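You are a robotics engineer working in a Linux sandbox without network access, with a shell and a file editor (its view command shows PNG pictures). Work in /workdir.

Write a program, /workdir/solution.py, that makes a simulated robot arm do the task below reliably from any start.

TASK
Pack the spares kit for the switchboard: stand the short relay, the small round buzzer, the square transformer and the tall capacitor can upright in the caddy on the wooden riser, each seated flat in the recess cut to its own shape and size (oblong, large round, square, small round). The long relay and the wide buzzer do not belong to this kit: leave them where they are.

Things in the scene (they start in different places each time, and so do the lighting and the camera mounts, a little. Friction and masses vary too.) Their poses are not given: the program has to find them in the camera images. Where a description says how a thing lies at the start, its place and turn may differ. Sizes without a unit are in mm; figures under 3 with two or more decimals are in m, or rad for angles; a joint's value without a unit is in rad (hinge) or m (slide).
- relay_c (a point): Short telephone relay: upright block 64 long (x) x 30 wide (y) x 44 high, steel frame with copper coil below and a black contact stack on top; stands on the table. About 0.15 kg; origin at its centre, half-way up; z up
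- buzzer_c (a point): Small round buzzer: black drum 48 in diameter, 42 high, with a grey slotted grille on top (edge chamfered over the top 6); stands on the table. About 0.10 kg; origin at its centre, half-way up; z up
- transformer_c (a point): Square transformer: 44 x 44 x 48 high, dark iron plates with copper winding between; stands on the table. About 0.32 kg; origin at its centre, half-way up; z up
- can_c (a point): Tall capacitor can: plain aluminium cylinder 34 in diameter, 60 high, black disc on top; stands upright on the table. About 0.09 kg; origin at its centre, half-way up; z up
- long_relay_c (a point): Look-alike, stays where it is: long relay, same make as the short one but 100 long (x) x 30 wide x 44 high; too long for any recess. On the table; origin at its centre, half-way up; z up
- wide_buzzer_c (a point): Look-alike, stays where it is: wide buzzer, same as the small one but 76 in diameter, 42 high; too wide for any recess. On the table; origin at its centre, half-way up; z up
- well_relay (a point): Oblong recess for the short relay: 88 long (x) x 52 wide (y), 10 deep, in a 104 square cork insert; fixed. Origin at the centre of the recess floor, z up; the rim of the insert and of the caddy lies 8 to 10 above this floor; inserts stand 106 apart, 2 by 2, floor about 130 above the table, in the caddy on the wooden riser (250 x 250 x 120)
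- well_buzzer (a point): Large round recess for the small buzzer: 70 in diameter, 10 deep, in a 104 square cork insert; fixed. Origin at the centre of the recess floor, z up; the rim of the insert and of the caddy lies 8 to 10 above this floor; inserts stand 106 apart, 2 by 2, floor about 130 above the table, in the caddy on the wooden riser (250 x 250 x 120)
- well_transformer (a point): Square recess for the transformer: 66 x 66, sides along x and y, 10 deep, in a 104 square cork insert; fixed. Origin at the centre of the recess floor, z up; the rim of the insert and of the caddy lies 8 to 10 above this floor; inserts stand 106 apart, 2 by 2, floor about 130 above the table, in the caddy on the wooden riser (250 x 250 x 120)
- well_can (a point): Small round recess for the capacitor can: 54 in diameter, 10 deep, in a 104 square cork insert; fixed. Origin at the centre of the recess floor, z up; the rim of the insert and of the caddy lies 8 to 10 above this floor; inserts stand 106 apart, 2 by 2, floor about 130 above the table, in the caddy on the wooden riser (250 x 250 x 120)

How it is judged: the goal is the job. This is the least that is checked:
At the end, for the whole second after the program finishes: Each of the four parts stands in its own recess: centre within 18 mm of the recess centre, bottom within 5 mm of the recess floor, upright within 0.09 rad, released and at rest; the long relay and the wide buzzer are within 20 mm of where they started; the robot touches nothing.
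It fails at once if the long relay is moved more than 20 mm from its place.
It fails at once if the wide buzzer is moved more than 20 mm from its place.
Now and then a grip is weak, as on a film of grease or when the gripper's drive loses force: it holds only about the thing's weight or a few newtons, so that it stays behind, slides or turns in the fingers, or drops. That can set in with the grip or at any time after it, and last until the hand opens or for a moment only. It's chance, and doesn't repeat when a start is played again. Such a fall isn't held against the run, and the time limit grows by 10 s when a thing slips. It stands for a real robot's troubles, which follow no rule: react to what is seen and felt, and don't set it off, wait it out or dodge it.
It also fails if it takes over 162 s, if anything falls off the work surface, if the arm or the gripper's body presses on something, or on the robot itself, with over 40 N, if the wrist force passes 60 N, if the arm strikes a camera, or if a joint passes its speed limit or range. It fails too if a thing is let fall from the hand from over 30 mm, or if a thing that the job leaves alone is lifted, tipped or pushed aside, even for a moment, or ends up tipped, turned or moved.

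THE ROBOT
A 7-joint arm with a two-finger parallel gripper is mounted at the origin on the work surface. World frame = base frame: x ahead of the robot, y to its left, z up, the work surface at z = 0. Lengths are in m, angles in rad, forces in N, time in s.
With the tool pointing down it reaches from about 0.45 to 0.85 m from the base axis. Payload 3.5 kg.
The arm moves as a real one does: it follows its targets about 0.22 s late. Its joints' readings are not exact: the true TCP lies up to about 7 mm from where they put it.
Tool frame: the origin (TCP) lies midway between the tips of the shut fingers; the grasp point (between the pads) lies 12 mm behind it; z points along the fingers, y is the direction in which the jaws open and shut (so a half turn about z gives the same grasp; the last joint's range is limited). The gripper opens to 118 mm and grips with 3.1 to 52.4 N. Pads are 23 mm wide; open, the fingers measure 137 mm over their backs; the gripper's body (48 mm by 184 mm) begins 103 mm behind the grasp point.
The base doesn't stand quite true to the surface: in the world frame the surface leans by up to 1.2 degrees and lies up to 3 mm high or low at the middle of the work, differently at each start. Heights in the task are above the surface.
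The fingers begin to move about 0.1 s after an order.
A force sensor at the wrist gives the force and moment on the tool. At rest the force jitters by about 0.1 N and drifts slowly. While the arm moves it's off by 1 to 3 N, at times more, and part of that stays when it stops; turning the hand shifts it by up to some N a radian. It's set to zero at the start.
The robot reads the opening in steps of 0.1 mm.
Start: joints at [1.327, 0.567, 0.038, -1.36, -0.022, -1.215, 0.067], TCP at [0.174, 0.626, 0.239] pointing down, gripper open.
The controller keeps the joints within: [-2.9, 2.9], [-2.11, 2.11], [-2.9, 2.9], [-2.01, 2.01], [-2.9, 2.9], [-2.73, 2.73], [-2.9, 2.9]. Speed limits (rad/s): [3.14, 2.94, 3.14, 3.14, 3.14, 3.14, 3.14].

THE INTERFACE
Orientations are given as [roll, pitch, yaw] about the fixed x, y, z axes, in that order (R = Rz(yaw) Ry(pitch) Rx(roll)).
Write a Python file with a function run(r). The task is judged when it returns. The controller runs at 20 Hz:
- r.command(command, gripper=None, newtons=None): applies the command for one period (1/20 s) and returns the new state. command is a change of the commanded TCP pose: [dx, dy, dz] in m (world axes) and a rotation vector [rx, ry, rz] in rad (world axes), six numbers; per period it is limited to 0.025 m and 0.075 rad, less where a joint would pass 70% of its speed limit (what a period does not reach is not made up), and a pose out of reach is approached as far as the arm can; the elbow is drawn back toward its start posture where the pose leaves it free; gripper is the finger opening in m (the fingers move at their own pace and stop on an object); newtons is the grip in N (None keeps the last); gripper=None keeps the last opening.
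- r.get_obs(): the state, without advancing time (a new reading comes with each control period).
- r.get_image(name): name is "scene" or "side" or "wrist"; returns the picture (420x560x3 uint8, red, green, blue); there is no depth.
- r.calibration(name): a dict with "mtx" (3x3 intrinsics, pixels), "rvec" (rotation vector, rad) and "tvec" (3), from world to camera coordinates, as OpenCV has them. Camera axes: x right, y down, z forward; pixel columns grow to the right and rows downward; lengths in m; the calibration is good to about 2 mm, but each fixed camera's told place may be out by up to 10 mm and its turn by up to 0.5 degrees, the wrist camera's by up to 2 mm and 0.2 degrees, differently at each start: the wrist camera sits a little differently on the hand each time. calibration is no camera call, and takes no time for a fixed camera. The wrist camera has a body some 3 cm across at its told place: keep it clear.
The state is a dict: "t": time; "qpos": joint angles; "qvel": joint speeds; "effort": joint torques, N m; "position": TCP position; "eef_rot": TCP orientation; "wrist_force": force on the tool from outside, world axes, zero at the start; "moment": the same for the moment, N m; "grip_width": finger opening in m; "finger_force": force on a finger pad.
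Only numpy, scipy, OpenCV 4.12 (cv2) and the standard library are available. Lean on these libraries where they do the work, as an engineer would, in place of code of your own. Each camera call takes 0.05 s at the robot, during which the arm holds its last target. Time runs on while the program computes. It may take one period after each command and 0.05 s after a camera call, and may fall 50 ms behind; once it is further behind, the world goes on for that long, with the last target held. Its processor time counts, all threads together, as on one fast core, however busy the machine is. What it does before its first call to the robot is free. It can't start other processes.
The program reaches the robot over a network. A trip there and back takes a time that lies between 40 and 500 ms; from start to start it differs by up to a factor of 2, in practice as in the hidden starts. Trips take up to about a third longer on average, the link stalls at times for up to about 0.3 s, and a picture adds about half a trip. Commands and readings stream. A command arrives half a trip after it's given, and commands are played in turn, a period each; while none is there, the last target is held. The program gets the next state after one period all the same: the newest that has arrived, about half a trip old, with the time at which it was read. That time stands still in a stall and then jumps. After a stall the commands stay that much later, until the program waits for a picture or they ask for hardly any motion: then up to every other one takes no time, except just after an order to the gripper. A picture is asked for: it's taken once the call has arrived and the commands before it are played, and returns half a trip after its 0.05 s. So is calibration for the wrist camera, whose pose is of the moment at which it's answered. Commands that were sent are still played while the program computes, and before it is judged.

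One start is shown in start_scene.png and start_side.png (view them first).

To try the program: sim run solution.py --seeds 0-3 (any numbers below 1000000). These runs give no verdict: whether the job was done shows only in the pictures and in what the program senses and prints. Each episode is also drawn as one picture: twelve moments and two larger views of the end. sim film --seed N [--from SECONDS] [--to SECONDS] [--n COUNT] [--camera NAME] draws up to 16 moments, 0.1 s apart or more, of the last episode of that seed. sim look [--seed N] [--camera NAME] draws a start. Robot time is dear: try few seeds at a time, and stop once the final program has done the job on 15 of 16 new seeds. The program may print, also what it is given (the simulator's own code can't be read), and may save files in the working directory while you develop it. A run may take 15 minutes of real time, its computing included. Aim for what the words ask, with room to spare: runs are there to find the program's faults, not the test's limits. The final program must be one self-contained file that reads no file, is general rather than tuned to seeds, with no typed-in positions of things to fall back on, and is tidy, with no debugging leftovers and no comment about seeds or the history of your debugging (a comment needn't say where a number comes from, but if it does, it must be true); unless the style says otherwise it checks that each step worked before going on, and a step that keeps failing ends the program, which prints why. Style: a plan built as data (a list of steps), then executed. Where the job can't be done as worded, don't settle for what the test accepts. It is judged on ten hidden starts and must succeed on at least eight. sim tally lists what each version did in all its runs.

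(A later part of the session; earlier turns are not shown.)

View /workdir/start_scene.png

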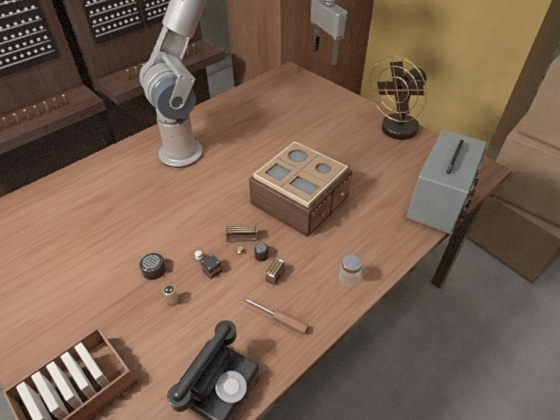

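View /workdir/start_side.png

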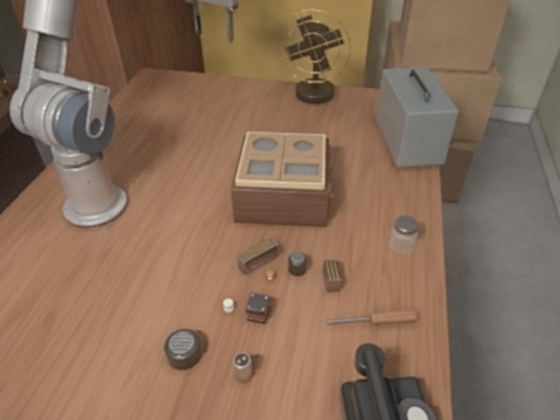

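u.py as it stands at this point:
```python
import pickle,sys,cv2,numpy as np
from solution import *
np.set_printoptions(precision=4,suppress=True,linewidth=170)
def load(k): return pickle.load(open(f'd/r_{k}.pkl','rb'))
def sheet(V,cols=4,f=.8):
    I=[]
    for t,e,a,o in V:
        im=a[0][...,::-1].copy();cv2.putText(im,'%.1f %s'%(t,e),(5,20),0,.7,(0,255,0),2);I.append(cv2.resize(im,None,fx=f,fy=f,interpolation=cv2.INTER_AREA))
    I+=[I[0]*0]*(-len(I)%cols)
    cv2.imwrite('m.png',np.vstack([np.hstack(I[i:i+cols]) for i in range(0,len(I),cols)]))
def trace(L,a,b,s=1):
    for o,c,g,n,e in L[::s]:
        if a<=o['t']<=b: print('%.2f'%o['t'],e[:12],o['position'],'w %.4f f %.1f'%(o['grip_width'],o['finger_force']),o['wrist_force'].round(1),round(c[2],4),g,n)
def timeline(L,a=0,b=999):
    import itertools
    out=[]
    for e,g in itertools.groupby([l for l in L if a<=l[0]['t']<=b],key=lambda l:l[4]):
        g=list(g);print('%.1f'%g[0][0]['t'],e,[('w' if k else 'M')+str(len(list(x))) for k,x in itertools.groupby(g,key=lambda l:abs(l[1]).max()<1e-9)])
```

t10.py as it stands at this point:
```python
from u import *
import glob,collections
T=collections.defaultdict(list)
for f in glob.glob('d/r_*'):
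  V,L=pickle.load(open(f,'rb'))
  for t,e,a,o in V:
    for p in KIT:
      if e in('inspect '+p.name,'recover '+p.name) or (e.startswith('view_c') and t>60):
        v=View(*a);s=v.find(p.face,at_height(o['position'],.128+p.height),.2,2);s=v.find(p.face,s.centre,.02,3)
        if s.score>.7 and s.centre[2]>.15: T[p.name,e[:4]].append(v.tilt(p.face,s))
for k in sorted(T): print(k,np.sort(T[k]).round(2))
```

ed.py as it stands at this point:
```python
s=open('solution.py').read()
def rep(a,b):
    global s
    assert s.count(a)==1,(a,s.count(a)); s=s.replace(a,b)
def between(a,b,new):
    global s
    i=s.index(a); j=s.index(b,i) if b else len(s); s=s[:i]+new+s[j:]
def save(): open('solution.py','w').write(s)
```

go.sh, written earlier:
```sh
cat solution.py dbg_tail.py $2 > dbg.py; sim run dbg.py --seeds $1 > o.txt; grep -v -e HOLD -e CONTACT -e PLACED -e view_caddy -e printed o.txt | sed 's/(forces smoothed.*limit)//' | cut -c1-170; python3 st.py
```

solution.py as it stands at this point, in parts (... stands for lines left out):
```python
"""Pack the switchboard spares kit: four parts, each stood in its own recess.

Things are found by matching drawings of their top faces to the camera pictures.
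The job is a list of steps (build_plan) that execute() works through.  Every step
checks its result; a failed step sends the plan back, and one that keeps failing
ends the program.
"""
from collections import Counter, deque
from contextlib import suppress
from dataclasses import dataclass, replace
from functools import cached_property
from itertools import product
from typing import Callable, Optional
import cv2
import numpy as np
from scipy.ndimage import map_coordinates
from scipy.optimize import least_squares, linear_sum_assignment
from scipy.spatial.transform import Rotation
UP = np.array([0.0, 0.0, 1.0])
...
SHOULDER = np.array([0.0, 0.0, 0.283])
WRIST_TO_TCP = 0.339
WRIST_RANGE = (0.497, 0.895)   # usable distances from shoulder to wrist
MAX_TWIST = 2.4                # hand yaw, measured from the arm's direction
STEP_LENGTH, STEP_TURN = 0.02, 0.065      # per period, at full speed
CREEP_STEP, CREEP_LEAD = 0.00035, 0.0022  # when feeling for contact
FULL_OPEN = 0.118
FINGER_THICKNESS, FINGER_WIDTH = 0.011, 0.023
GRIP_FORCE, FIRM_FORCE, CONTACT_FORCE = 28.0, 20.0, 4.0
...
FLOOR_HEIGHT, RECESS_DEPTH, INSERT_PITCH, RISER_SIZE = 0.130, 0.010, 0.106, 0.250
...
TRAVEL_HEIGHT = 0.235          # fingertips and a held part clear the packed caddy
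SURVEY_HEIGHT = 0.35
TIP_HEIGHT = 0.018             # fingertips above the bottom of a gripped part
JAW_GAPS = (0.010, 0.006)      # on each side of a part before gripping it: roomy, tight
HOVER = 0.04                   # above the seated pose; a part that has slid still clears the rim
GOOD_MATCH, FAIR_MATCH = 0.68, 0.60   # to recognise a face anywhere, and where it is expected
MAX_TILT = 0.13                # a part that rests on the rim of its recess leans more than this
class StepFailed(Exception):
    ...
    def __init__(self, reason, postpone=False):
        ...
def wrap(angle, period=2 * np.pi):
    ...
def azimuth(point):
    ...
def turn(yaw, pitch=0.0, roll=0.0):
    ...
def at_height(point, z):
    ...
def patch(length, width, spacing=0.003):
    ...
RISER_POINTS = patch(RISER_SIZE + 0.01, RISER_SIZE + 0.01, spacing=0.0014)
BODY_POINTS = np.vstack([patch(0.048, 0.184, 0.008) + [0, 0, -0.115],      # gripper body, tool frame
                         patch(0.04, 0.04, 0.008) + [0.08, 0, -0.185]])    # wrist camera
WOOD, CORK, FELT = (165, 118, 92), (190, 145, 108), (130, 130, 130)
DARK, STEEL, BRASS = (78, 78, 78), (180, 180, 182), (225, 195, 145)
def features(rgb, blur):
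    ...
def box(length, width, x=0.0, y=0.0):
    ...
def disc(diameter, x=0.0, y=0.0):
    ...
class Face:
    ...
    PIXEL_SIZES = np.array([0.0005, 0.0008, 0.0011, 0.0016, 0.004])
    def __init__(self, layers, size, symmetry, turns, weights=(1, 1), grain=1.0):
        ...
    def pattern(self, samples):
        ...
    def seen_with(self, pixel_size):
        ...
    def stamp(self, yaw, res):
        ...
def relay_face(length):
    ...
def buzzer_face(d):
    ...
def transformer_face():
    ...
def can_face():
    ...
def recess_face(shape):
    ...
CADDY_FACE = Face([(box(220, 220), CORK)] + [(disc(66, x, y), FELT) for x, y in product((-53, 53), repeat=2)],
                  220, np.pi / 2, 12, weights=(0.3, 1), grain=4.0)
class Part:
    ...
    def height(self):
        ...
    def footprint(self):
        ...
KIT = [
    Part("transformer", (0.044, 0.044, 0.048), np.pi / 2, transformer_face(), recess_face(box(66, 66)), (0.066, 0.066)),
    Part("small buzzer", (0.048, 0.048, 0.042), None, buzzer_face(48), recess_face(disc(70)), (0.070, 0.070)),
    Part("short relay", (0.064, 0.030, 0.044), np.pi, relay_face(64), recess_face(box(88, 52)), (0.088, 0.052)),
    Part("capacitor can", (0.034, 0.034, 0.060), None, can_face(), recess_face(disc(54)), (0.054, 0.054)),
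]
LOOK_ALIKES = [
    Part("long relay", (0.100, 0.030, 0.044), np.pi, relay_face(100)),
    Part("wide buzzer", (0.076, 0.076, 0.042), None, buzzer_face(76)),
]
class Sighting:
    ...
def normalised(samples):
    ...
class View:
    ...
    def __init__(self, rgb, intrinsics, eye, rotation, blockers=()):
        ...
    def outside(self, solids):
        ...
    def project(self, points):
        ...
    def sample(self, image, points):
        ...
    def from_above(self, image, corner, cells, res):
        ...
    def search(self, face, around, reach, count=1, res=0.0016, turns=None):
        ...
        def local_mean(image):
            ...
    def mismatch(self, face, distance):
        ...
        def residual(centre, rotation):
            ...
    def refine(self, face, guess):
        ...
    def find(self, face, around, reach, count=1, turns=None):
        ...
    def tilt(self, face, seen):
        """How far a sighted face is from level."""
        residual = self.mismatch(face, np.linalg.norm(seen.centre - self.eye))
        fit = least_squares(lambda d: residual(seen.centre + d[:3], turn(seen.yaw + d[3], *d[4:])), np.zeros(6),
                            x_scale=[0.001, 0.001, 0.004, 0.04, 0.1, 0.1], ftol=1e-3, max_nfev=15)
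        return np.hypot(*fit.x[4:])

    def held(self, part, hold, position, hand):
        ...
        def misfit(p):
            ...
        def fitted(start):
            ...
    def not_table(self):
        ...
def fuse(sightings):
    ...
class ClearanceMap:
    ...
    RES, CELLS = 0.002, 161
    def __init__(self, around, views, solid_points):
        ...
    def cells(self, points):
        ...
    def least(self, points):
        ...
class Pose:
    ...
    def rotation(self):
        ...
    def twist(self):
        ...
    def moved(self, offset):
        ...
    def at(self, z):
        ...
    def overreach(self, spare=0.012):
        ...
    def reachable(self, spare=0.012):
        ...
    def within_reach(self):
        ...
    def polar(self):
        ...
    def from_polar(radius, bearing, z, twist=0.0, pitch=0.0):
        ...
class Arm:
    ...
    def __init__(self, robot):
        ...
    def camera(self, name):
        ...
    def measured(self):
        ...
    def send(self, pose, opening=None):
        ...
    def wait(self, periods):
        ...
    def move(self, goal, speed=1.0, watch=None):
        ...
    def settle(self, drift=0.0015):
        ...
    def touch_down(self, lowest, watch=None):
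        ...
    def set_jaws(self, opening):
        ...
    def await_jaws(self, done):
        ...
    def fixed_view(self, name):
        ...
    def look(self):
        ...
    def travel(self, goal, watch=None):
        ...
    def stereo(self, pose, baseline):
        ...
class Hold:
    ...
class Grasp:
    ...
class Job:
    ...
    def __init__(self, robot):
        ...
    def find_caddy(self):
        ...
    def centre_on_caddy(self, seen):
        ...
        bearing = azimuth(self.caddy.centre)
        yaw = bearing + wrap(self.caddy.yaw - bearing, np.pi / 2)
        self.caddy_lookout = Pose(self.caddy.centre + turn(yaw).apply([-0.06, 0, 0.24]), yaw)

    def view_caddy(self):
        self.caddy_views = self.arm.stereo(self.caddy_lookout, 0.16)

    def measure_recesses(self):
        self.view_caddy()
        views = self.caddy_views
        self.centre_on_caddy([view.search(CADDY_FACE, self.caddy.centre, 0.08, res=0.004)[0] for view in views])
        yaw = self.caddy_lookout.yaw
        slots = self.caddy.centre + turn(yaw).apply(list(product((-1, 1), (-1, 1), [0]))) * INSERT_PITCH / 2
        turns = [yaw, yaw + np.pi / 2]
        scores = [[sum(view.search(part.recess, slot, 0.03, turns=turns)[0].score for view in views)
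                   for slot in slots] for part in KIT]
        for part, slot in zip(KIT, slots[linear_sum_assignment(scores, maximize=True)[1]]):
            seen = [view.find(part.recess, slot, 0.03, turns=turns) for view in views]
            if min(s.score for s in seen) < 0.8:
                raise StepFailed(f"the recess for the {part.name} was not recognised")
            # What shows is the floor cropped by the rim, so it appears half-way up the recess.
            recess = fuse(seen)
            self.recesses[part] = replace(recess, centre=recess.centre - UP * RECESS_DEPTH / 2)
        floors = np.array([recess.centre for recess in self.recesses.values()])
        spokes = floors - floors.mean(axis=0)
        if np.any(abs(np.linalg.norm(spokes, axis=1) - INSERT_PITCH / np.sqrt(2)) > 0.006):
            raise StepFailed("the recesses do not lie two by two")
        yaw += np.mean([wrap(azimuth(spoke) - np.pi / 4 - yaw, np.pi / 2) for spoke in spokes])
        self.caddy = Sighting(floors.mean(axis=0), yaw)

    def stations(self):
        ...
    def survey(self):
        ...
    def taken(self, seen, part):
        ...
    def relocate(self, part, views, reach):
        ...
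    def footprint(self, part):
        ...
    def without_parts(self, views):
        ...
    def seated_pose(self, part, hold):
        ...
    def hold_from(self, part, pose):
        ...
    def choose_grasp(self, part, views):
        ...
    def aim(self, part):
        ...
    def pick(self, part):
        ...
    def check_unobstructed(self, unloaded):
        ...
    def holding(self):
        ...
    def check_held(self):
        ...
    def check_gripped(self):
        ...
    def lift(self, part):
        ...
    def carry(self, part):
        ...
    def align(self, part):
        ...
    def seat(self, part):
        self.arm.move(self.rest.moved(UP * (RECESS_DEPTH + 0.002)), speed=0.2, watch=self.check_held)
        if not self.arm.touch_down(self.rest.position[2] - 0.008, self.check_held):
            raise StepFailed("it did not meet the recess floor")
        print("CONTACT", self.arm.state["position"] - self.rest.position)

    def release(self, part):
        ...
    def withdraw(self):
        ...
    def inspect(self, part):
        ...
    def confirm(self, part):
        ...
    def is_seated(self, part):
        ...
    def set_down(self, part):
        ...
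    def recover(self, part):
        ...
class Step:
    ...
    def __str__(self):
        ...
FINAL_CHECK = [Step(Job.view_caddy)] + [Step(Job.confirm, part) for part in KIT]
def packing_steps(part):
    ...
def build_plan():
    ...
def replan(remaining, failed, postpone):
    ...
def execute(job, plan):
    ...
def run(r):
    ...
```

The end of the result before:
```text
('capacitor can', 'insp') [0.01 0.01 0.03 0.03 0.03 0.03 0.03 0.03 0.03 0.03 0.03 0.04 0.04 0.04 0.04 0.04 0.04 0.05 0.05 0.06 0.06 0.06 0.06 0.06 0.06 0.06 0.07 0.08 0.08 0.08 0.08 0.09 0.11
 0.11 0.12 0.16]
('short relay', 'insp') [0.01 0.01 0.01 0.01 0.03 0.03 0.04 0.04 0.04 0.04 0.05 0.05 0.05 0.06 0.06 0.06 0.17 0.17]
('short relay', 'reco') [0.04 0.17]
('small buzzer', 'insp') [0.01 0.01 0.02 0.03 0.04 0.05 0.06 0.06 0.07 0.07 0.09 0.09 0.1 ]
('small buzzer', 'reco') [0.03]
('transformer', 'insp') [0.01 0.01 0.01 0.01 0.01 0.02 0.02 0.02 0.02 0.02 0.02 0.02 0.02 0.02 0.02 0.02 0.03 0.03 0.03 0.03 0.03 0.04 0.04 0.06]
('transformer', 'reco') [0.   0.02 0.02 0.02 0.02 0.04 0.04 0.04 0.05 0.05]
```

```bash
cd /workdir; cat > t10.py <<'E'
from u import *
import glob,collections
T=collections.defaultdict(list);rng=np.random.default_rng(0)
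def tl(v,face,seen):
    res=v.mismatch(face,np.linalg.norm(seen.centre-v.eye));f=lambda d:res(seen.centre+d[:3],turn(seen.yaw+d[3],*d[4:]))
    fit=least_squares(f,np.zeros(6),x_scale=[.001,.001,.004,.04,.1,.1],ftol=1e-3,max_nfev=15)
    return np.hypot(*fit.x[4:]),fit.cost/(.5*np.sum(f(np.zeros(6))**2))
for f in glob.glob('d/r_*'):
  V,L=pickle.load(open(f,'rb'))
  for t,e,a,o in V:
    for p in KIT:
      if e in('inspect '+p.name,'recover '+p.name) or (e.startswith('inspect cap')):
        v=View(*a);s=v.find(p.face,at_height(o['position'],.128+p.height),.2,2);s=v.find(p.face,s.centre,.02,3)
        if s.score>.7 and s.centre[2]>.15:
          an=rng.uniform(0,6.3);Q=Rotation.from_rotvec(np.array([np.cos(an),np.sin(an),0])*.01/p.size[1])
          w=View(a[0],a[1],s.centre+Q.apply(a[2]-s.centre),Q*a[3]);T[p.name].append(tl(v,p.face,s)+tl(w,p.face,w.refine(p.face,s)))
for k in T:
  a=np.array(T[k]);print(k,len(a));print(' level, worst',a[np.argsort(-a[:,0])[:5],:2].round(2).tolist());print(' tilted pct',np.percentile(a[:,2:],[0,10,50,90,100],axis=0).T.round(2).tolist())
E
python3 t10.py
```

```text
transformer 66
 level, worst [[0.08, 0.97], [0.07, 0.99], [0.07, 0.96], [0.06, 0.99], [0.05, 0.99]]
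 tilted pct [[0.09, 0.19, 0.22, 0.25, 0.29], [0.18, 0.26, 0.47, 0.87, 0.97]]
small buzzer 46
 level, worst [[0.24, 0.9], [0.21, 0.92], [0.2, 0.95], [0.19, 0.95], [0.17, 0.96]]
 tilted pct [[0.08, 0.14, 0.22, 0.28, 0.34], [0.45, 0.53, 0.76, 0.92, 0.99]]
short relay 53
 level, worst [[0.19, 0.92], [0.18, 0.94], [0.17, 0.92], [0.17, 0.95], [0.17, 0.93]]
 tilted pct [[0.02, 0.17, 0.31, 0.36, 0.42], [0.15, 0.34, 0.61, 0.88, 1.0]]
capacitor can 36
 level, worst [[0.16, 0.97], [0.12, 0.96], [0.11, 0.94], [0.11, 0.98], [0.09, 0.92]]
 tilted pct [[0.18, 0.24, 0.29, 0.35, 0.42], [0.29, 0.38, 0.63, 0.86, 0.93]]
```

```bash
cd /workdir; cat > p8.py <<'E'
from ed import *
rep("How far a sighted face is from level.","How far a sighted face is from level; zero unless a tilt fits the picture clearly better.")
rep("        return np.hypot(*fit.x[4:])\n",'''        level_cost = np.sum(residual(seen.centre, turn(seen.yaw)) ** 2) / 2
        return np.hypot(*fit.x[4:]) if fit.cost < 0.87 * level_cost else 0.0
''')
save()
E
python3 p8.py; cat > inj.py <<'E'

_done = set(); _pick = Job.pick; _seat = Job.seat
def pick(self, part):
    g = self.grasp
    if part.name in ('transformer', 'short relay') and part not in _done:
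        _done.add(part); print('INJECT turned/slid')
        self.grasp = replace(g, pose=replace(g.pose.moved(UP * .01), pitch=g.pose.pitch + .3 * np.sign(np.cos(g.pose.twist))))
        _pick(self, part); self.hold = self.hold_from(part, g.pose)
    else: _pick(self, part)
Job.pick = pick
def seat(self, part):
    if part.name in ('small buzzer', 'capacitor can') and part not in _done:
        _done.add(part); print('INJECT rim'); self.rest = self.rest.moved(np.array([0, .016, 0.003]))
    _seat(self, part)
Job.seat = seat
E
sh go.sh 16-17 inj.py >/dev/null; cut -c1-150 o.txt
```

```text
seed 16: stopped at 162.01 s: out of time (162.01 s, 11.44 s of it while the program computed)
  peaks (forces smoothed over 0.04 s; joint_speed as a share of its limit): {'wrist_N': 20.32, 'joint_speed': 0.43}
  printed:
    0.0-4.8 view_caddy  ([(array([0.4945, 0.3923, 0.1266]), 0.98)], np.float64(-0.06675826748997357))
    4.8-13.0 survey  ([('long re', 0.97), ('short r', 0.98), ('wide bu', 0.86), ('capacit', 0.96), ('transfo', 0.94), ('small b', 0.88)], 3)
    13.0-20.5 aim transformer (array([ 0.5024,  0.0363,  0.0203, -0.535 ,  0.04  ]), 0.044, np.float32(0.059), 0.96)
    INJECT turned/slid
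    HOLD [-0.0058 -0.0001  0.0126] 0.31
    CONTACT [0.0001 0.0003 0.0015]
    PLACED [-0.001   0.0001 -0.0005] 0.94
    36.0-41.0 aim small buzzer (array([ 0.5888, -0.5511,  0.0237,  0.4392,  0.    ]), 0.048, np.float32(0.019), 0.92)
    HOLD [ 0.0001 -0.0003  0.0028] 0.012
    INJECT rim
    CONTACT [0.0011 0.0008 0.0084]
    PLACED [-0.0031  0.0061 -0.0084] 0.85
    55.2 s: inspect (small buzzer) failed: it stands on the rim of its recess
    58.3-61.9 aim small buzzer (array([ 0.5688,  0.5407,  0.1485, -0.0838,  0.    ]), 0.048, np.float32(0.033), 0.88)
    69.6 s: align (small buzzer) failed: its top is not to be seen between the fingers
    PLACED [ 0.0056  0.0024 -0.0009] 0.89
    83.8-88.1 aim short relay (array([ 0.4925, -0.3535,  0.0192, -1.0775,  0.08  ]), 0.03, np.float32(0.045), 0.95)
    INJECT turned/slid
    HOLD [-0.0041 -0.0002  0.0113] 0.371
    CONTACT [0.0001 0.0002 0.0005]
    PLACED [-0.0004  0.0002  0.0015] 0.92
    105.1-109.3 aim capacitor can (array([ 0.5397, -0.1673,  0.0209, -0.0807,  0.    ]), 0.034, np.float32(0.02), 0.96)
    HOLD [ 0.0014 -0.0007 -0.0018] 0.008
    INJECT rim
    CONTACT [0.0002 0.0002 0.0072]
    122.9 s: inspect (capacitor can) failed: it does not stand in its recess
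    145.3 s: recover (capacitor can) failed: it is nowhere to be seen standing upright
    log 393516
seed 17: ran (170.01 s, 9.78 s of it while the program computed)
  peaks (forces smoothed over 0.04 s; joint_speed as a share of its limit): {'wrist_N': 14.15, 'joint_speed': 0.4}
  printed:
    0.1-5.1 view_caddy  ([(array([0.4425, 0.385 , 0.1355]), 0.99)], np.float64(-0.06163580854981712))
    5.1-13.4 survey  ([('long re', 0.96), ('wide bu', 0.9), ('capacit', 0.96), ('short r', 0.96), ('transfo', 0.94), ('small b', 0.85)], 3)
    13.4-19.5 aim transformer (array([ 0.5601, -0.1715,  0.0133, -0.6359,  0.    ]), 0.044, np.float32(0.029), 0.96)
    INJECT turned/slid
    HOLD [-0.0065 -0.0002  0.0084] 0.298
    CONTACT [0.0001 0.0003 0.0001]
    PLACED [-0.0005 -0.0004 -0.001 ] 0.94
    36.3-41.1 aim small buzzer (array([ 0.5605, -0.415 ,  0.0174, -0.1092,  0.    ]), 0.048, np.float32(0.021), 0.87)
    HOLD [-0.0011 -0.0002  0.005 ] 0.016
    INJECT rim
    CONTACT [-0.0002 -0.      0.0103]
    PLACED [-0.0047  0.0056 -0.0103] 0.8
    55.2 s: inspect (small buzzer) failed: it stands on the rim of its recess
    58.1-62.0 aim small buzzer (array([ 0.5197,  0.5796,  0.1532, -0.0028,  0.    ]), 0.048, np.float32(0.035), 0.85)
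    HOLD [-0.0144  0.0023  0.026 ] -0.086
    74.8 s: seat (small buzzer) failed: it did not meet the recess floor
    PLACED [ 0.003   0.0044 -0.0011] 0.88
    80.0-85.6 aim short relay (array([ 0.5396, -0.656 ,  0.011 , -1.4909,  0.    ]), 0.03, np.float32(0.042), 0.96)
    INJECT turned/slid
    HOLD [-0.0038 -0.0003  0.0123] 0.357
    CONTACT [ 0.0002  0.0003 -0.0023]
    PLACED [-0.0019 -0.0008 -0.0029] 0.95
    103.2-107.1 aim capacitor can (array([ 0.4674, -0.1188,  0.0173, -0.8443,  0.16  ]), 0.034, np.float32(0.024), 0.97)
    HOLD [ 0.0001 -0.0003 -0.0006] -0.015
    INJECT rim
    CONTACT [0.0012 0.001  0.0075]
    121.5 s: inspect (capacitor can) failed: it does not stand in its recess
    145.0 s: recover (capacitor can) failed: it is nowhere to be seen standing upright
    168.1 s: recover (capacitor can) failed: it is nowhere to be seen standing upright
    Stopping: recover (capacitor can) failed 2 times: it is nowhere to be seen standing upright.
    log 363707
seed 16 drawn, picture: /workdir/pics/film_35_16.png
seed 17 drawn, picture: /workdir/pics/film_35_17.png
2 run
```

```bash
cd /workdir; python3 -c "
from u import *
W=[]
for k in (393516,363707):
  V,L=load(k);W+=[v for v in V if v[1]=='inspect small buzzer'][:1]+[v for v in V if v[1]=='align small buzzer'][1:2]+[v for v in V if v[0]>120][:2]
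  trace(L,65.3,67,3)
sheet(W)"
```

View /workdir/m.png

```text
65.38 pick small b [0.4878 0.293  0.1568] w 0.0680 f 0.0 [ 0.4 -0.1 -0.2] -0.0002 None 28.0
65.53 pick small b [0.4877 0.2929 0.1516] w 0.0680 f 0.0 [-0.7  0.  -0.3] 0.0 None 28.0
65.68 pick small b [0.4878 0.293  0.1498] w 0.0680 f 0.0 [-0.5  0.1 -0.1] 0.0 0.0 28.0
65.83 pick small b [0.4878 0.293  0.1495] w 0.0672 f 0.0 [-0.4  0.2 -0. ] 0.0 None 28.0
65.98 lift small b [0.4877 0.2928 0.1493] w 0.0500 f 27.0 [-0.9  0.1  0.2] 0.0001 None 28.0
66.13 lift small b [0.4875 0.2927 0.1491] w 0.0500 f 27.0 [-0.1  0.4  1.1] 0.0018 None 28.0
66.28 lift small b [0.4874 0.2927 0.1492] w 0.0500 f 27.0 [-0.   0.6  1.2] 0.0047 None 28.0
66.43 lift small b [0.4858 0.2917 0.1497] w 0.0500 f 27.0 [-1.  -0.1 -1.2] 0.0047 None 28.0
66.58 lift small b [0.4863 0.292  0.1618] w 0.0500 f 27.0 [-0.5  0.1 -1.3] 0.0018 None 28.0
66.73 lift small b [0.4877 0.2928 0.1777] w 0.0500 f 27.0 [ 0.6 -0.2 -0.2] 0.0001 None 28.0
66.88 lift small b [0.4879 0.293  0.1861] w 0.0500 f 27.0 [-0.3 -0.2 -0.8] 0.0027 None 28.0
65.33 pick small b [0.435  0.2849 0.1746] w 0.0680 f 0.0 [ 1.  -0.5  0.1] -0.0019 None 28.0
65.47 pick small b [0.435  0.2849 0.1661] w 0.0680 f 0.0 [-0.1 -0.4  0.3] -0.0005 None 28.0
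65.62 pick small b [0.4349 0.2849 0.159 ] w 0.0680 f 0.0 [-0.1  0.1 -0.3] 0.0 None 28.0
65.78 pick small b [0.4349 0.2848 0.1553] w 0.0680 f 0.0 [0.1 0.  0.4] 0.0 None 28.0
65.92 pick small b [0.435  0.2849 0.1544] w 0.0680 f 0.0 [0.3 0.1 0.4] 0.0 None 28.0
66.08 pick small b [0.4349 0.2849 0.1541] w 0.0663 f 0.0 [ 0.3 -0.2  0.3] 0.0 None 28.0
66.22 pick small b [0.4348 0.2846 0.1539] w 0.0495 f 27.1 [ 0.1 -0.2 -0.3] 0.0 None 28.0
66.37 lift small b [0.4346 0.2845 0.1537] w 0.0495 f 27.2 [0.5 0.2 0.9] 0.001 None 28.0
66.53 lift small b [0.4344 0.2844 0.1537] w 0.0495 f 27.2 [0.9 0.5 1.7] 0.0039 None 28.0
66.67 lift small b [0.4342 0.2843 0.1537] w 0.0495 f 27.2 [0.7 0.6 1.2] 0.0052 None 28.0
66.83 lift small b [0.433  0.2835 0.1582] w 0.0495 f 27.1 [ 0.5  0.4 -2.2] 0.0029 None 28.0
66.97 lift small b [0.4344 0.2846 0.1737] w 0.0495 f 27.1 [-0.5  0.  -1.4] 0.0004 None 28.0
```

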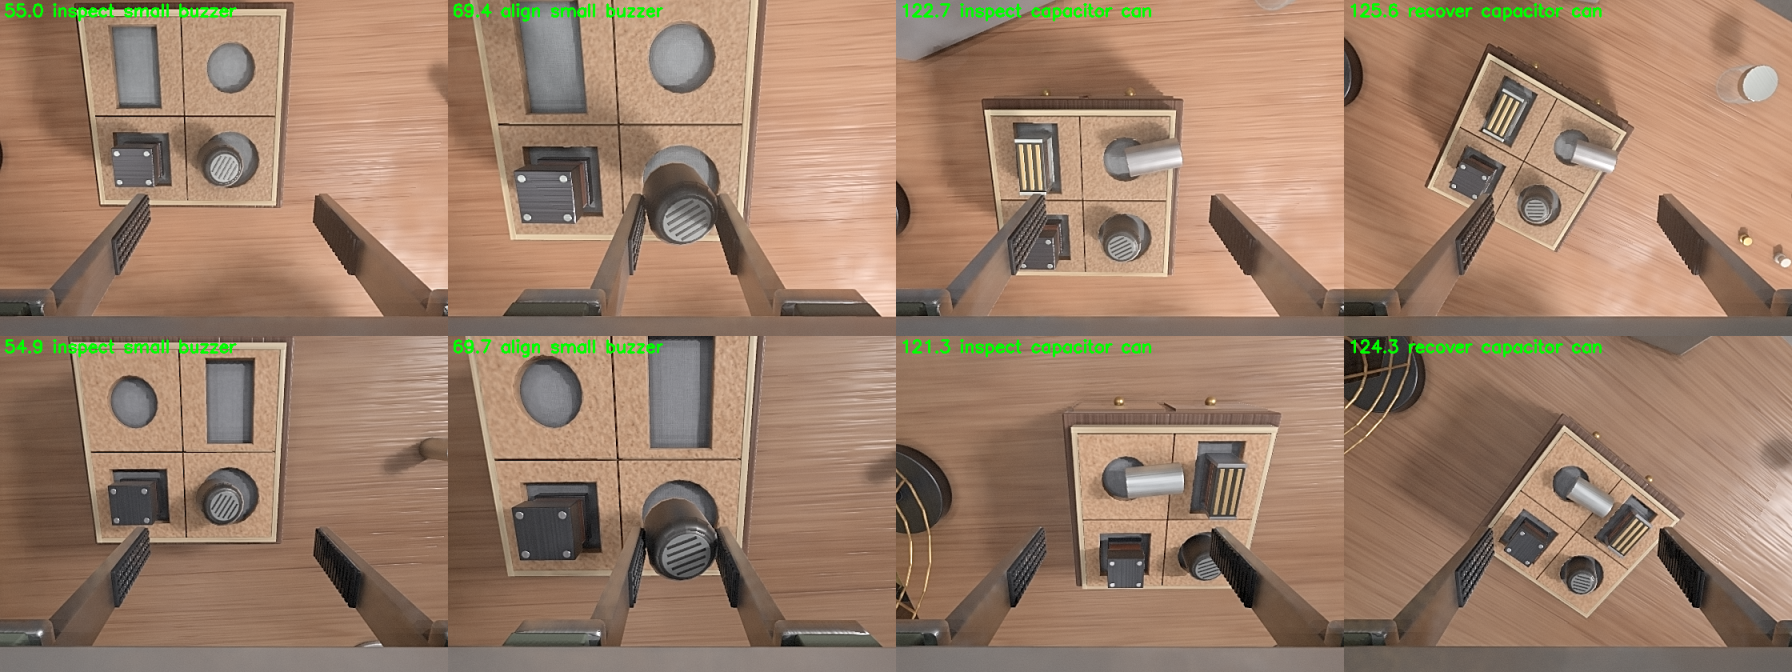

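```bash
cd /workdir; cat > p9.py <<'E'
from ed import *
rep('''        print("CONTACT", self.arm.state["position"] - self.rest.position)
''','''        if self.arm.state["position"][2] > self.rest.position[2] + 0.75 * RECESS_DEPTH:
            self.arm.move(self.rest.moved(UP * 0.75 * HOVER), speed=0.3, watch=self.check_held)
            raise StepFailed("it stopped short of the recess floor")
''')
rep('''    def seat(self, part):
''','''    def seat(self, part):
        """Lower the part until it is felt to stand, at about the expected height."""
''')
rep('''    def pick(self, part):
''','''    def pick(self, part):
        """Go down around the part and close the jaws on it."""
''')
rep('''    def measure_recesses(self):
''','''    def measure_recesses(self):
        """Tell the four recesses apart and triangulate their floors."""
''')
rep("and that execute" if 0 else "a failed step sends the plan back, and one that keeps failing\nends the program.","after a failure the part is set down, found again and packed anew,\nand a step that keeps failing ends the program.")
save()
E
python3 p9.py; sed -i '/print("HOLD"/d;/print("PLACED"/d' solution.py; grep -n "print(" solution.py; sim run solution.py --seeds 100-107 | sed 's/(forces smoothed.*limit)//' | grep -v printed
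```

```text
195:    def footprint(self):
673:    def footprint(self, part):
678:        solids = [np.vstack([self.footprint(part) - UP * drop for drop in (0, part.height)]) for part in self.tops]
707:        others = [self.footprint(other) for other in self.tops if other is not part]
846:        outline = turn(-recess.yaw).apply(self.footprint(part) - recess.centre)
939:            print(f"{job.arm.state['t']:.1f} s: {step} failed: {failure}")
941:                print(f"Stopping: {step} failed {step.tries} times: {failure}.")
944:    print("Kit packed: all four parts were seen seated in their recesses.")
seed 100: ran (101.67 s, 5.27 s of it while the program computed)
  peaks : {'wrist_N': 21.61, 'joint_speed': 0.45}
    Kit packed: all four parts were seen seated in their recesses.
seed 101: ran (103.11 s, 7.03 s of it while the program computed)
  peaks : {'wrist_N': 16.17, 'joint_speed': 0.48}
    Kit packed: all four parts were seen seated in their recesses.
seed 102: ran (102.93 s, 5.53 s of it while the program computed)
  peaks : {'wrist_N': 25.42, 'joint_speed': 0.24}
    Kit packed: all four parts were seen seated in their recesses.
seed 103: ran (103.86 s, 6.44 s of it while the program computed)
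  peaks : {'wrist_N': 21.41, 'joint_speed': 0.26}
    Kit packed: all four parts were seen seated in their recesses.
seed 104: ran (101.43 s, 6.28 s of it while the program computed)
  peaks : {'wrist_N': 21.96, 'joint_speed': 0.55}
    Kit packed: all four parts were seen seated in their recesses.
seed 105: ran (101.5 s, 6.19 s of it while the program computed)
  peaks : {'wrist_N': 19.65, 'joint_speed': 0.53}
    Kit packed: all four parts were seen seated in their recesses.
seed 106: ran (103.62 s, 6.52 s of it while the program computed)
  peaks : {'wrist_N': 23.89, 'joint_speed': 0.41}
    Kit packed: all four parts were seen seated in their recesses.
seed 107: ran (127.45 s, 7.61 s of it while the program computed)
  peaks : {'wrist_N': 25.78, 'joint_speed': 0.45}
    24.1 s: lift (transformer) failed: the grip is weak
    61.0 s: lift (small buzzer) failed: the grip is weak
    Kit packed: all four parts were seen seated in their recesses.
seed 100 drawn, picture: /workdir/pics/film_43_100.png
seed 101 drawn, picture: /workdir/pics/film_43_101.png
seed 102 drawn, picture: /workdir/pics/film_43_102.png
seed 103 drawn, picture: /workdir/pics/film_43_103.png
seed 104 drawn, picture: /workdir/pics/film_43_104.png
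seed 105 drawn, picture: /workdir/pics/film_43_105.png
seed 106 drawn, picture: /workdir/pics/film_43_106.png
seed 107 drawn, picture: /workdir/pics/film_43_107.png
8 run
```

```bash
cd /workdir; sim run solution.py --seeds 108-115 | sed 's/(forces smoothed.*limit)//' | grep -v -e printed -e drawn; python3 -c "
import cv2,glob,numpy as np
A=[];B=[]
for s in range(100,116):
  im=cv2.imread(sorted(glob.glob(f'pics/film_*_{s}.png'))[-1]);a=cv2.resize(im[675:,:600],(440,330),interpolation=cv2.INTER_AREA);cv2.putText(a,str(s),(5,320),0,.8,(0,255,0),2);A.append(a)
  g=[cv2.resize(cv2.cvtColor(x,cv2.COLOR_BGR2GRAY)[60:210,40:240],(440,330),interpolation=cv2.INTER_CUBIC) for x in (im[:225,:300],im[450:675,900:])]
  b=np.dstack([g[1],g[1],g[0]]).copy();cv2.putText(b,str(s),(5,25),0,.8,(0,255,0),2);B.append(b)
for n,I in (('m',A),('m0',B)): cv2.imwrite(n+'.png',np.vstack([np.hstack(I[i:i+4]) for i in range(0,16,4)]))"
```

View /workdir/m.png

View /workdir/m0.png

```text
seed 108: ran (114.22 s, 7.62 s of it while the program computed)
  peaks : {'wrist_N': 16.7, 'joint_speed': 0.25}
    39.2 s: aim (small buzzer) failed: it does not stand where it was seen
    45.8 s: aim (small buzzer) failed: it does not stand where it was seen
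    Kit packed: all four parts were seen seated in their recesses.
seed 109: ran (102.27 s, 6.6 s of it while the program computed)
  peaks : {'wrist_N': 19.76, 'joint_speed': 0.24}
    Kit packed: all four parts were seen seated in their recesses.
seed 110: ran (115.74 s, 6.03 s of it while the program computed)
  peaks : {'wrist_N': 19.29, 'joint_speed': 0.26}
    87.9 s: lift (capacitor can) failed: the grip is weak
    Kit packed: all four parts were seen seated in their recesses.
seed 111: ran (98.22 s, 6.92 s of it while the program computed)
  peaks : {'wrist_N': 19.58, 'joint_speed': 0.37}
    Kit packed: all four parts were seen seated in their recesses.
seed 112: ran (99.58 s, 6.28 s of it while the program computed)
  peaks : {'wrist_N': 24.86, 'joint_speed': 0.46}
    Kit packed: all four parts were seen seated in their recesses.
seed 113: ran (105.54 s, 5.69 s of it while the program computed)
  peaks : {'wrist_N': 20.1, 'joint_speed': 0.33}
    Kit packed: all four parts were seen seated in their recesses.
seed 114: ran (104.19 s, 5.82 s of it while the program computed)
  peaks : {'wrist_N': 18.85, 'joint_speed': 0.31}
    Kit packed: all four parts were seen seated in their recesses.
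seed 115: ran (98.1 s, 5.52 s of it while the program computed)
  peaks : {'wrist_N': 24.96, 'joint_speed': 0.37}
    Kit packed: all four parts were seen seated in their recesses.
8 run
```

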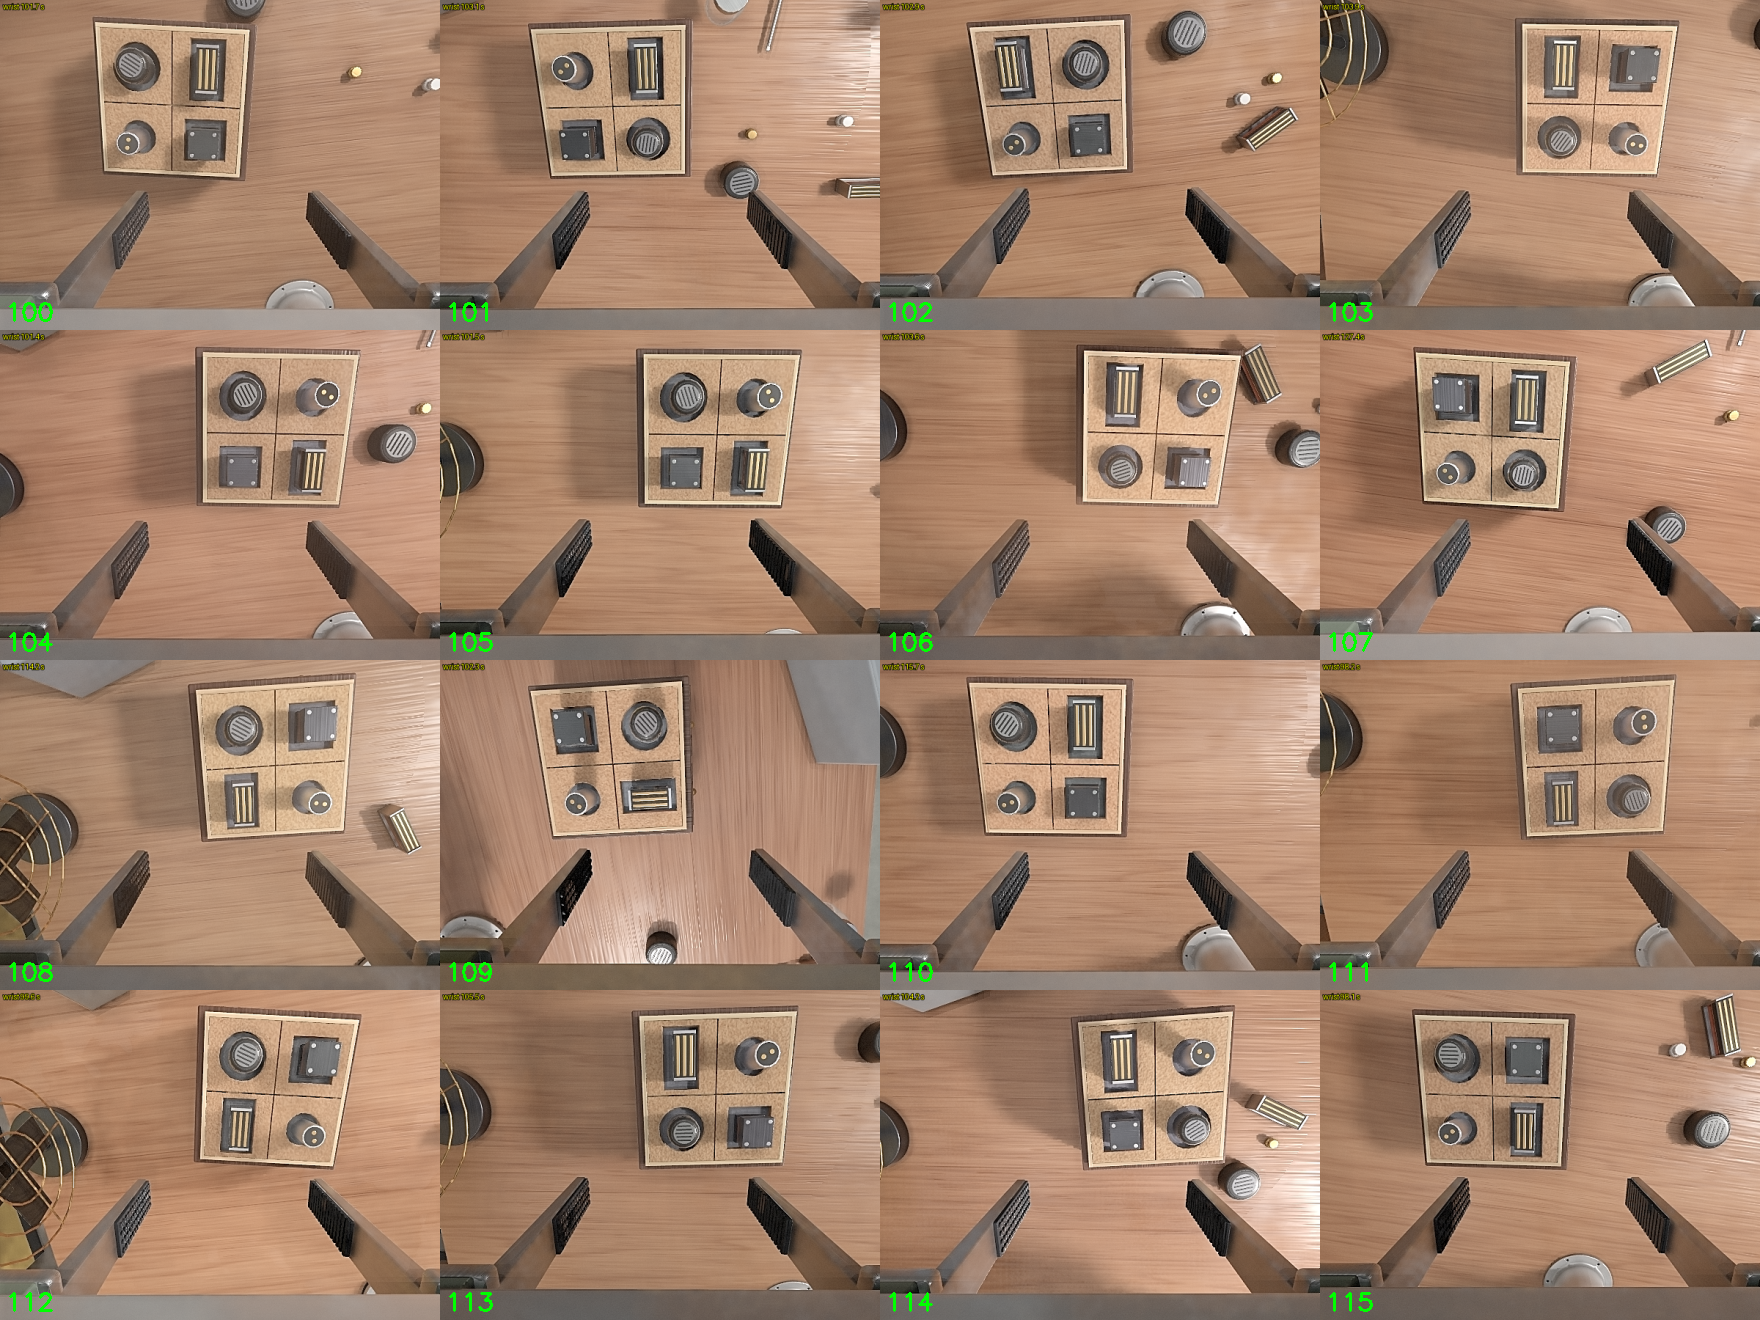

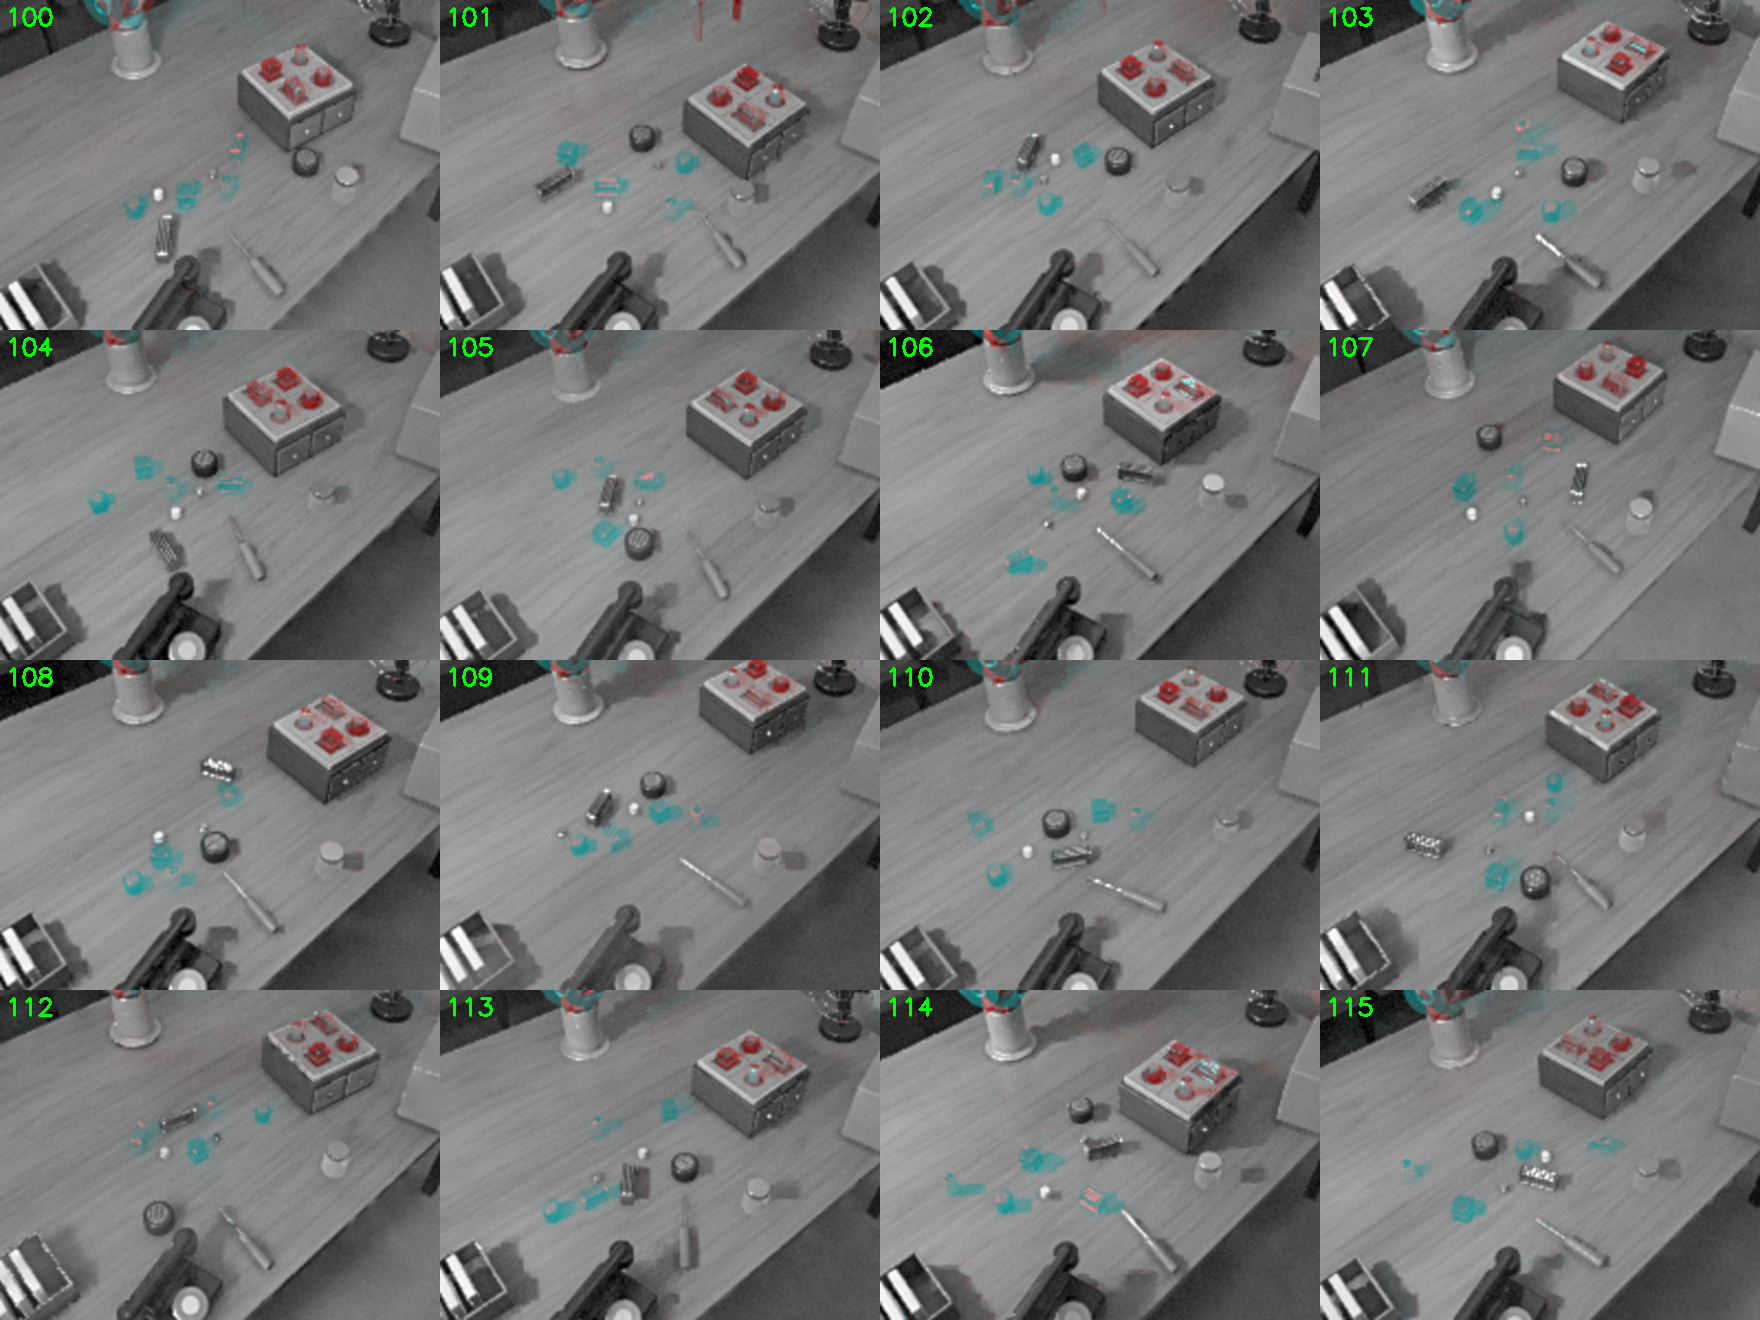

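```bash
cd /workdir; sim film --seed 108 --from 36.5 --to 52 --n 8 --camera wrist | tee f.txt; cp $(grep -o '/workdir/pics/[^ ]*png' f.txt) m.png; python3 -c "
from u import *
import glob
R={}
for f in glob.glob('d/r_*'):
  V,L=pickle.load(open(f,'rb'));p=KIT[1]
  W=[(View(*a),o) for t,e,a,o in V if e=='aim small buzzer'][:2]
  c=fuse([v.find(p.face,at_height(o['position'],.042),.1,3) for v,o in W]).centre
  for dz in (-.03,-.02,-.01,0,.01,.02,.03): R.setdefault(dz,[]).append(max(v.find(p.face,c+UP*dz,.03,3).score for v,o in W))
for k in R: print(k,np.sort(R[k]).round(2))
"; sim tally | tail -25
```

View /workdir/m.png

```text
picture: /workdir/pics/part_0_108.png
-0.03 [0.83 0.85 0.87 0.87 0.87 0.88 0.88 0.89 0.89 0.89 0.89 0.89 0.9  0.9  0.91 0.92 0.93]
-0.02 [0.83 0.85 0.87 0.87 0.87 0.88 0.88 0.89 0.89 0.89 0.89 0.89 0.9  0.9  0.91 0.92 0.93]
-0.01 [0.83 0.85 0.87 0.87 0.87 0.88 0.88 0.89 0.89 0.89 0.89 0.89 0.9  0.9  0.91 0.92 0.93]
0 [0.83 0.85 0.87 0.87 0.87 0.88 0.88 0.89 0.89 0.89 0.89 0.89 0.9  0.9  0.91 0.92 0.93]
0.01 [0.83 0.85 0.87 0.87 0.87 0.88 0.88 0.89 0.89 0.89 0.89 0.89 0.9  0.9  0.91 0.92 0.93]
0.02 [0.52 0.84 0.86 0.87 0.87 0.87 0.88 0.89 0.89 0.89 0.89 0.89 0.9  0.9  0.91 0.92 0.93]
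0.03 [0.52 0.84 0.87 0.87 0.87 0.88 0.88 0.89 0.89 0.89 0.89 0.89 0.9  0.9  0.91 0.92 0.93]
version 1, e0.py: 1 runs, on seeds 1; peak wrist force 0 N, highest fall 0 mm, largest shift of a thing to be left alone 0 mm
version 2, e1.py: 3 runs, on seeds 1-3; peak wrist force 1 N, highest fall 0 mm, largest shift of a thing to be left alone 0 mm
version 3, dbg.py: 3 runs, on seeds 1-3; peak wrist force 36 N, highest fall 0 mm, largest shift of a thing to be left alone 0 mm
version 4, dbg.py: 4 runs, on seeds 1-4; peak wrist force 26 N, highest fall 0 mm, largest shift of a thing to be left alone 0 mm
version 5, dbg.py: 4 runs, on seeds 1-4; peak wrist force 40 N, highest fall 0 mm, largest shift of a thing to be left alone 0 mm
version 6, dbg.py: 8 runs, on seeds 5-12; peak wrist force 27 N, highest fall 0 mm, largest shift of a thing to be left alone 0 mm
version 7, dbg.py: 7 runs, on seeds 6-12; peak wrist force 23 N, highest fall 0 mm, largest shift of a thing to be left alone 0 mm
version 8, dbg.py: 3 runs, on seeds 13-15; peak wrist force 22 N, highest fall 161 mm, largest shift of a thing to be left alone 4 mm
version 9, dbg.py: 2 runs, on seeds 16-17; peak wrist force 20 N, highest fall 7 mm, largest shift of a thing to be left alone 0 mm
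version 10, solution.py as it stands: 16 runs, on seeds 100-115; peak wrist force 26 N, highest fall 0 mm, largest shift of a thing to be left alone 0 mm
```

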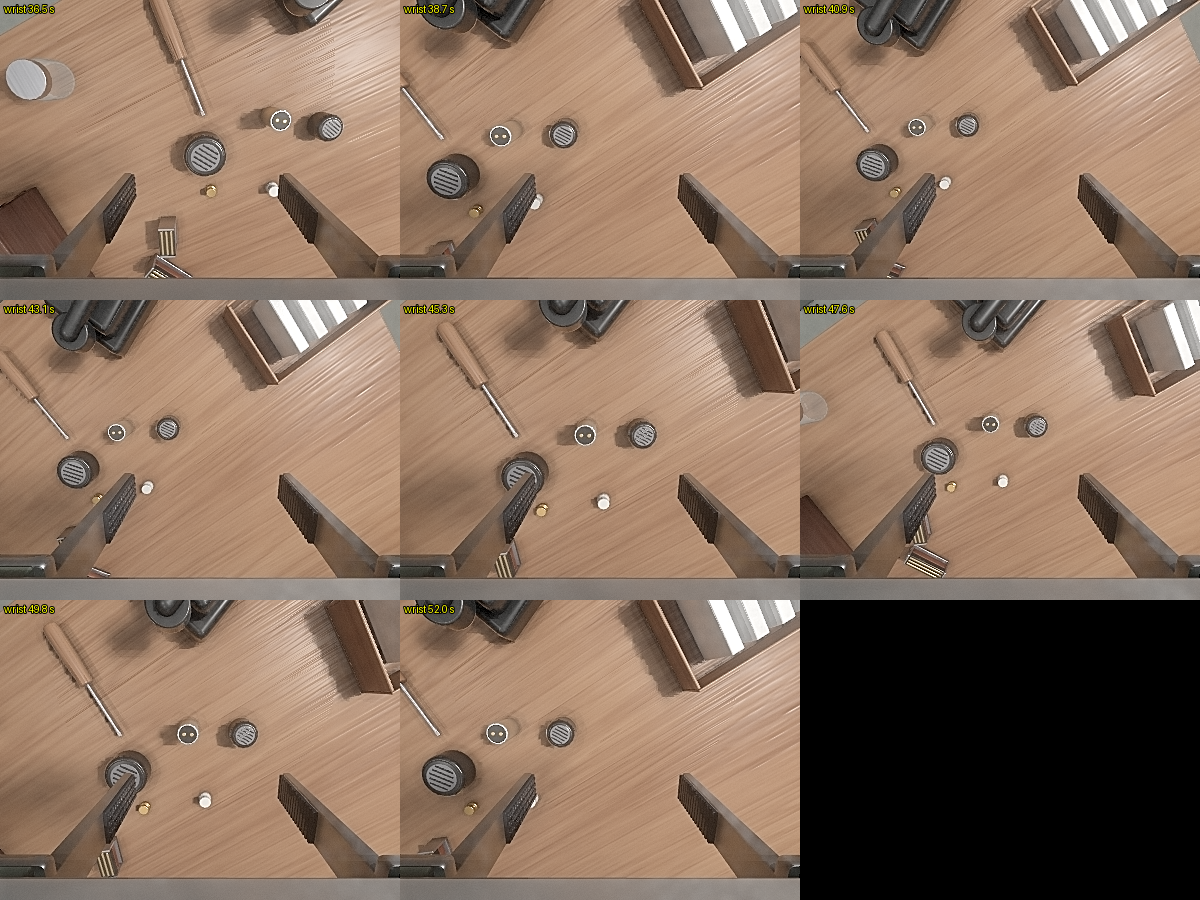

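```bash
cd /workdir; rm -rf d __pycache__ e0.py e1.py t.py t[0-9]*.py p[0-9].py ed.py u.py vis.py st.py maps.py inj.py dbg.py dbg_tail.py go.sh o.txt f.txt m.png m[0-9].png; ls; sim tally | tail -1
```

```text
pics
solution.py
start_scene.png
start_side.png
version 10, solution.py as it stands: 16 runs, on seeds 100-115; peak wrist force 26 N, highest fall 0 mm, largest shift of a thing to be left alone 0 mm
```

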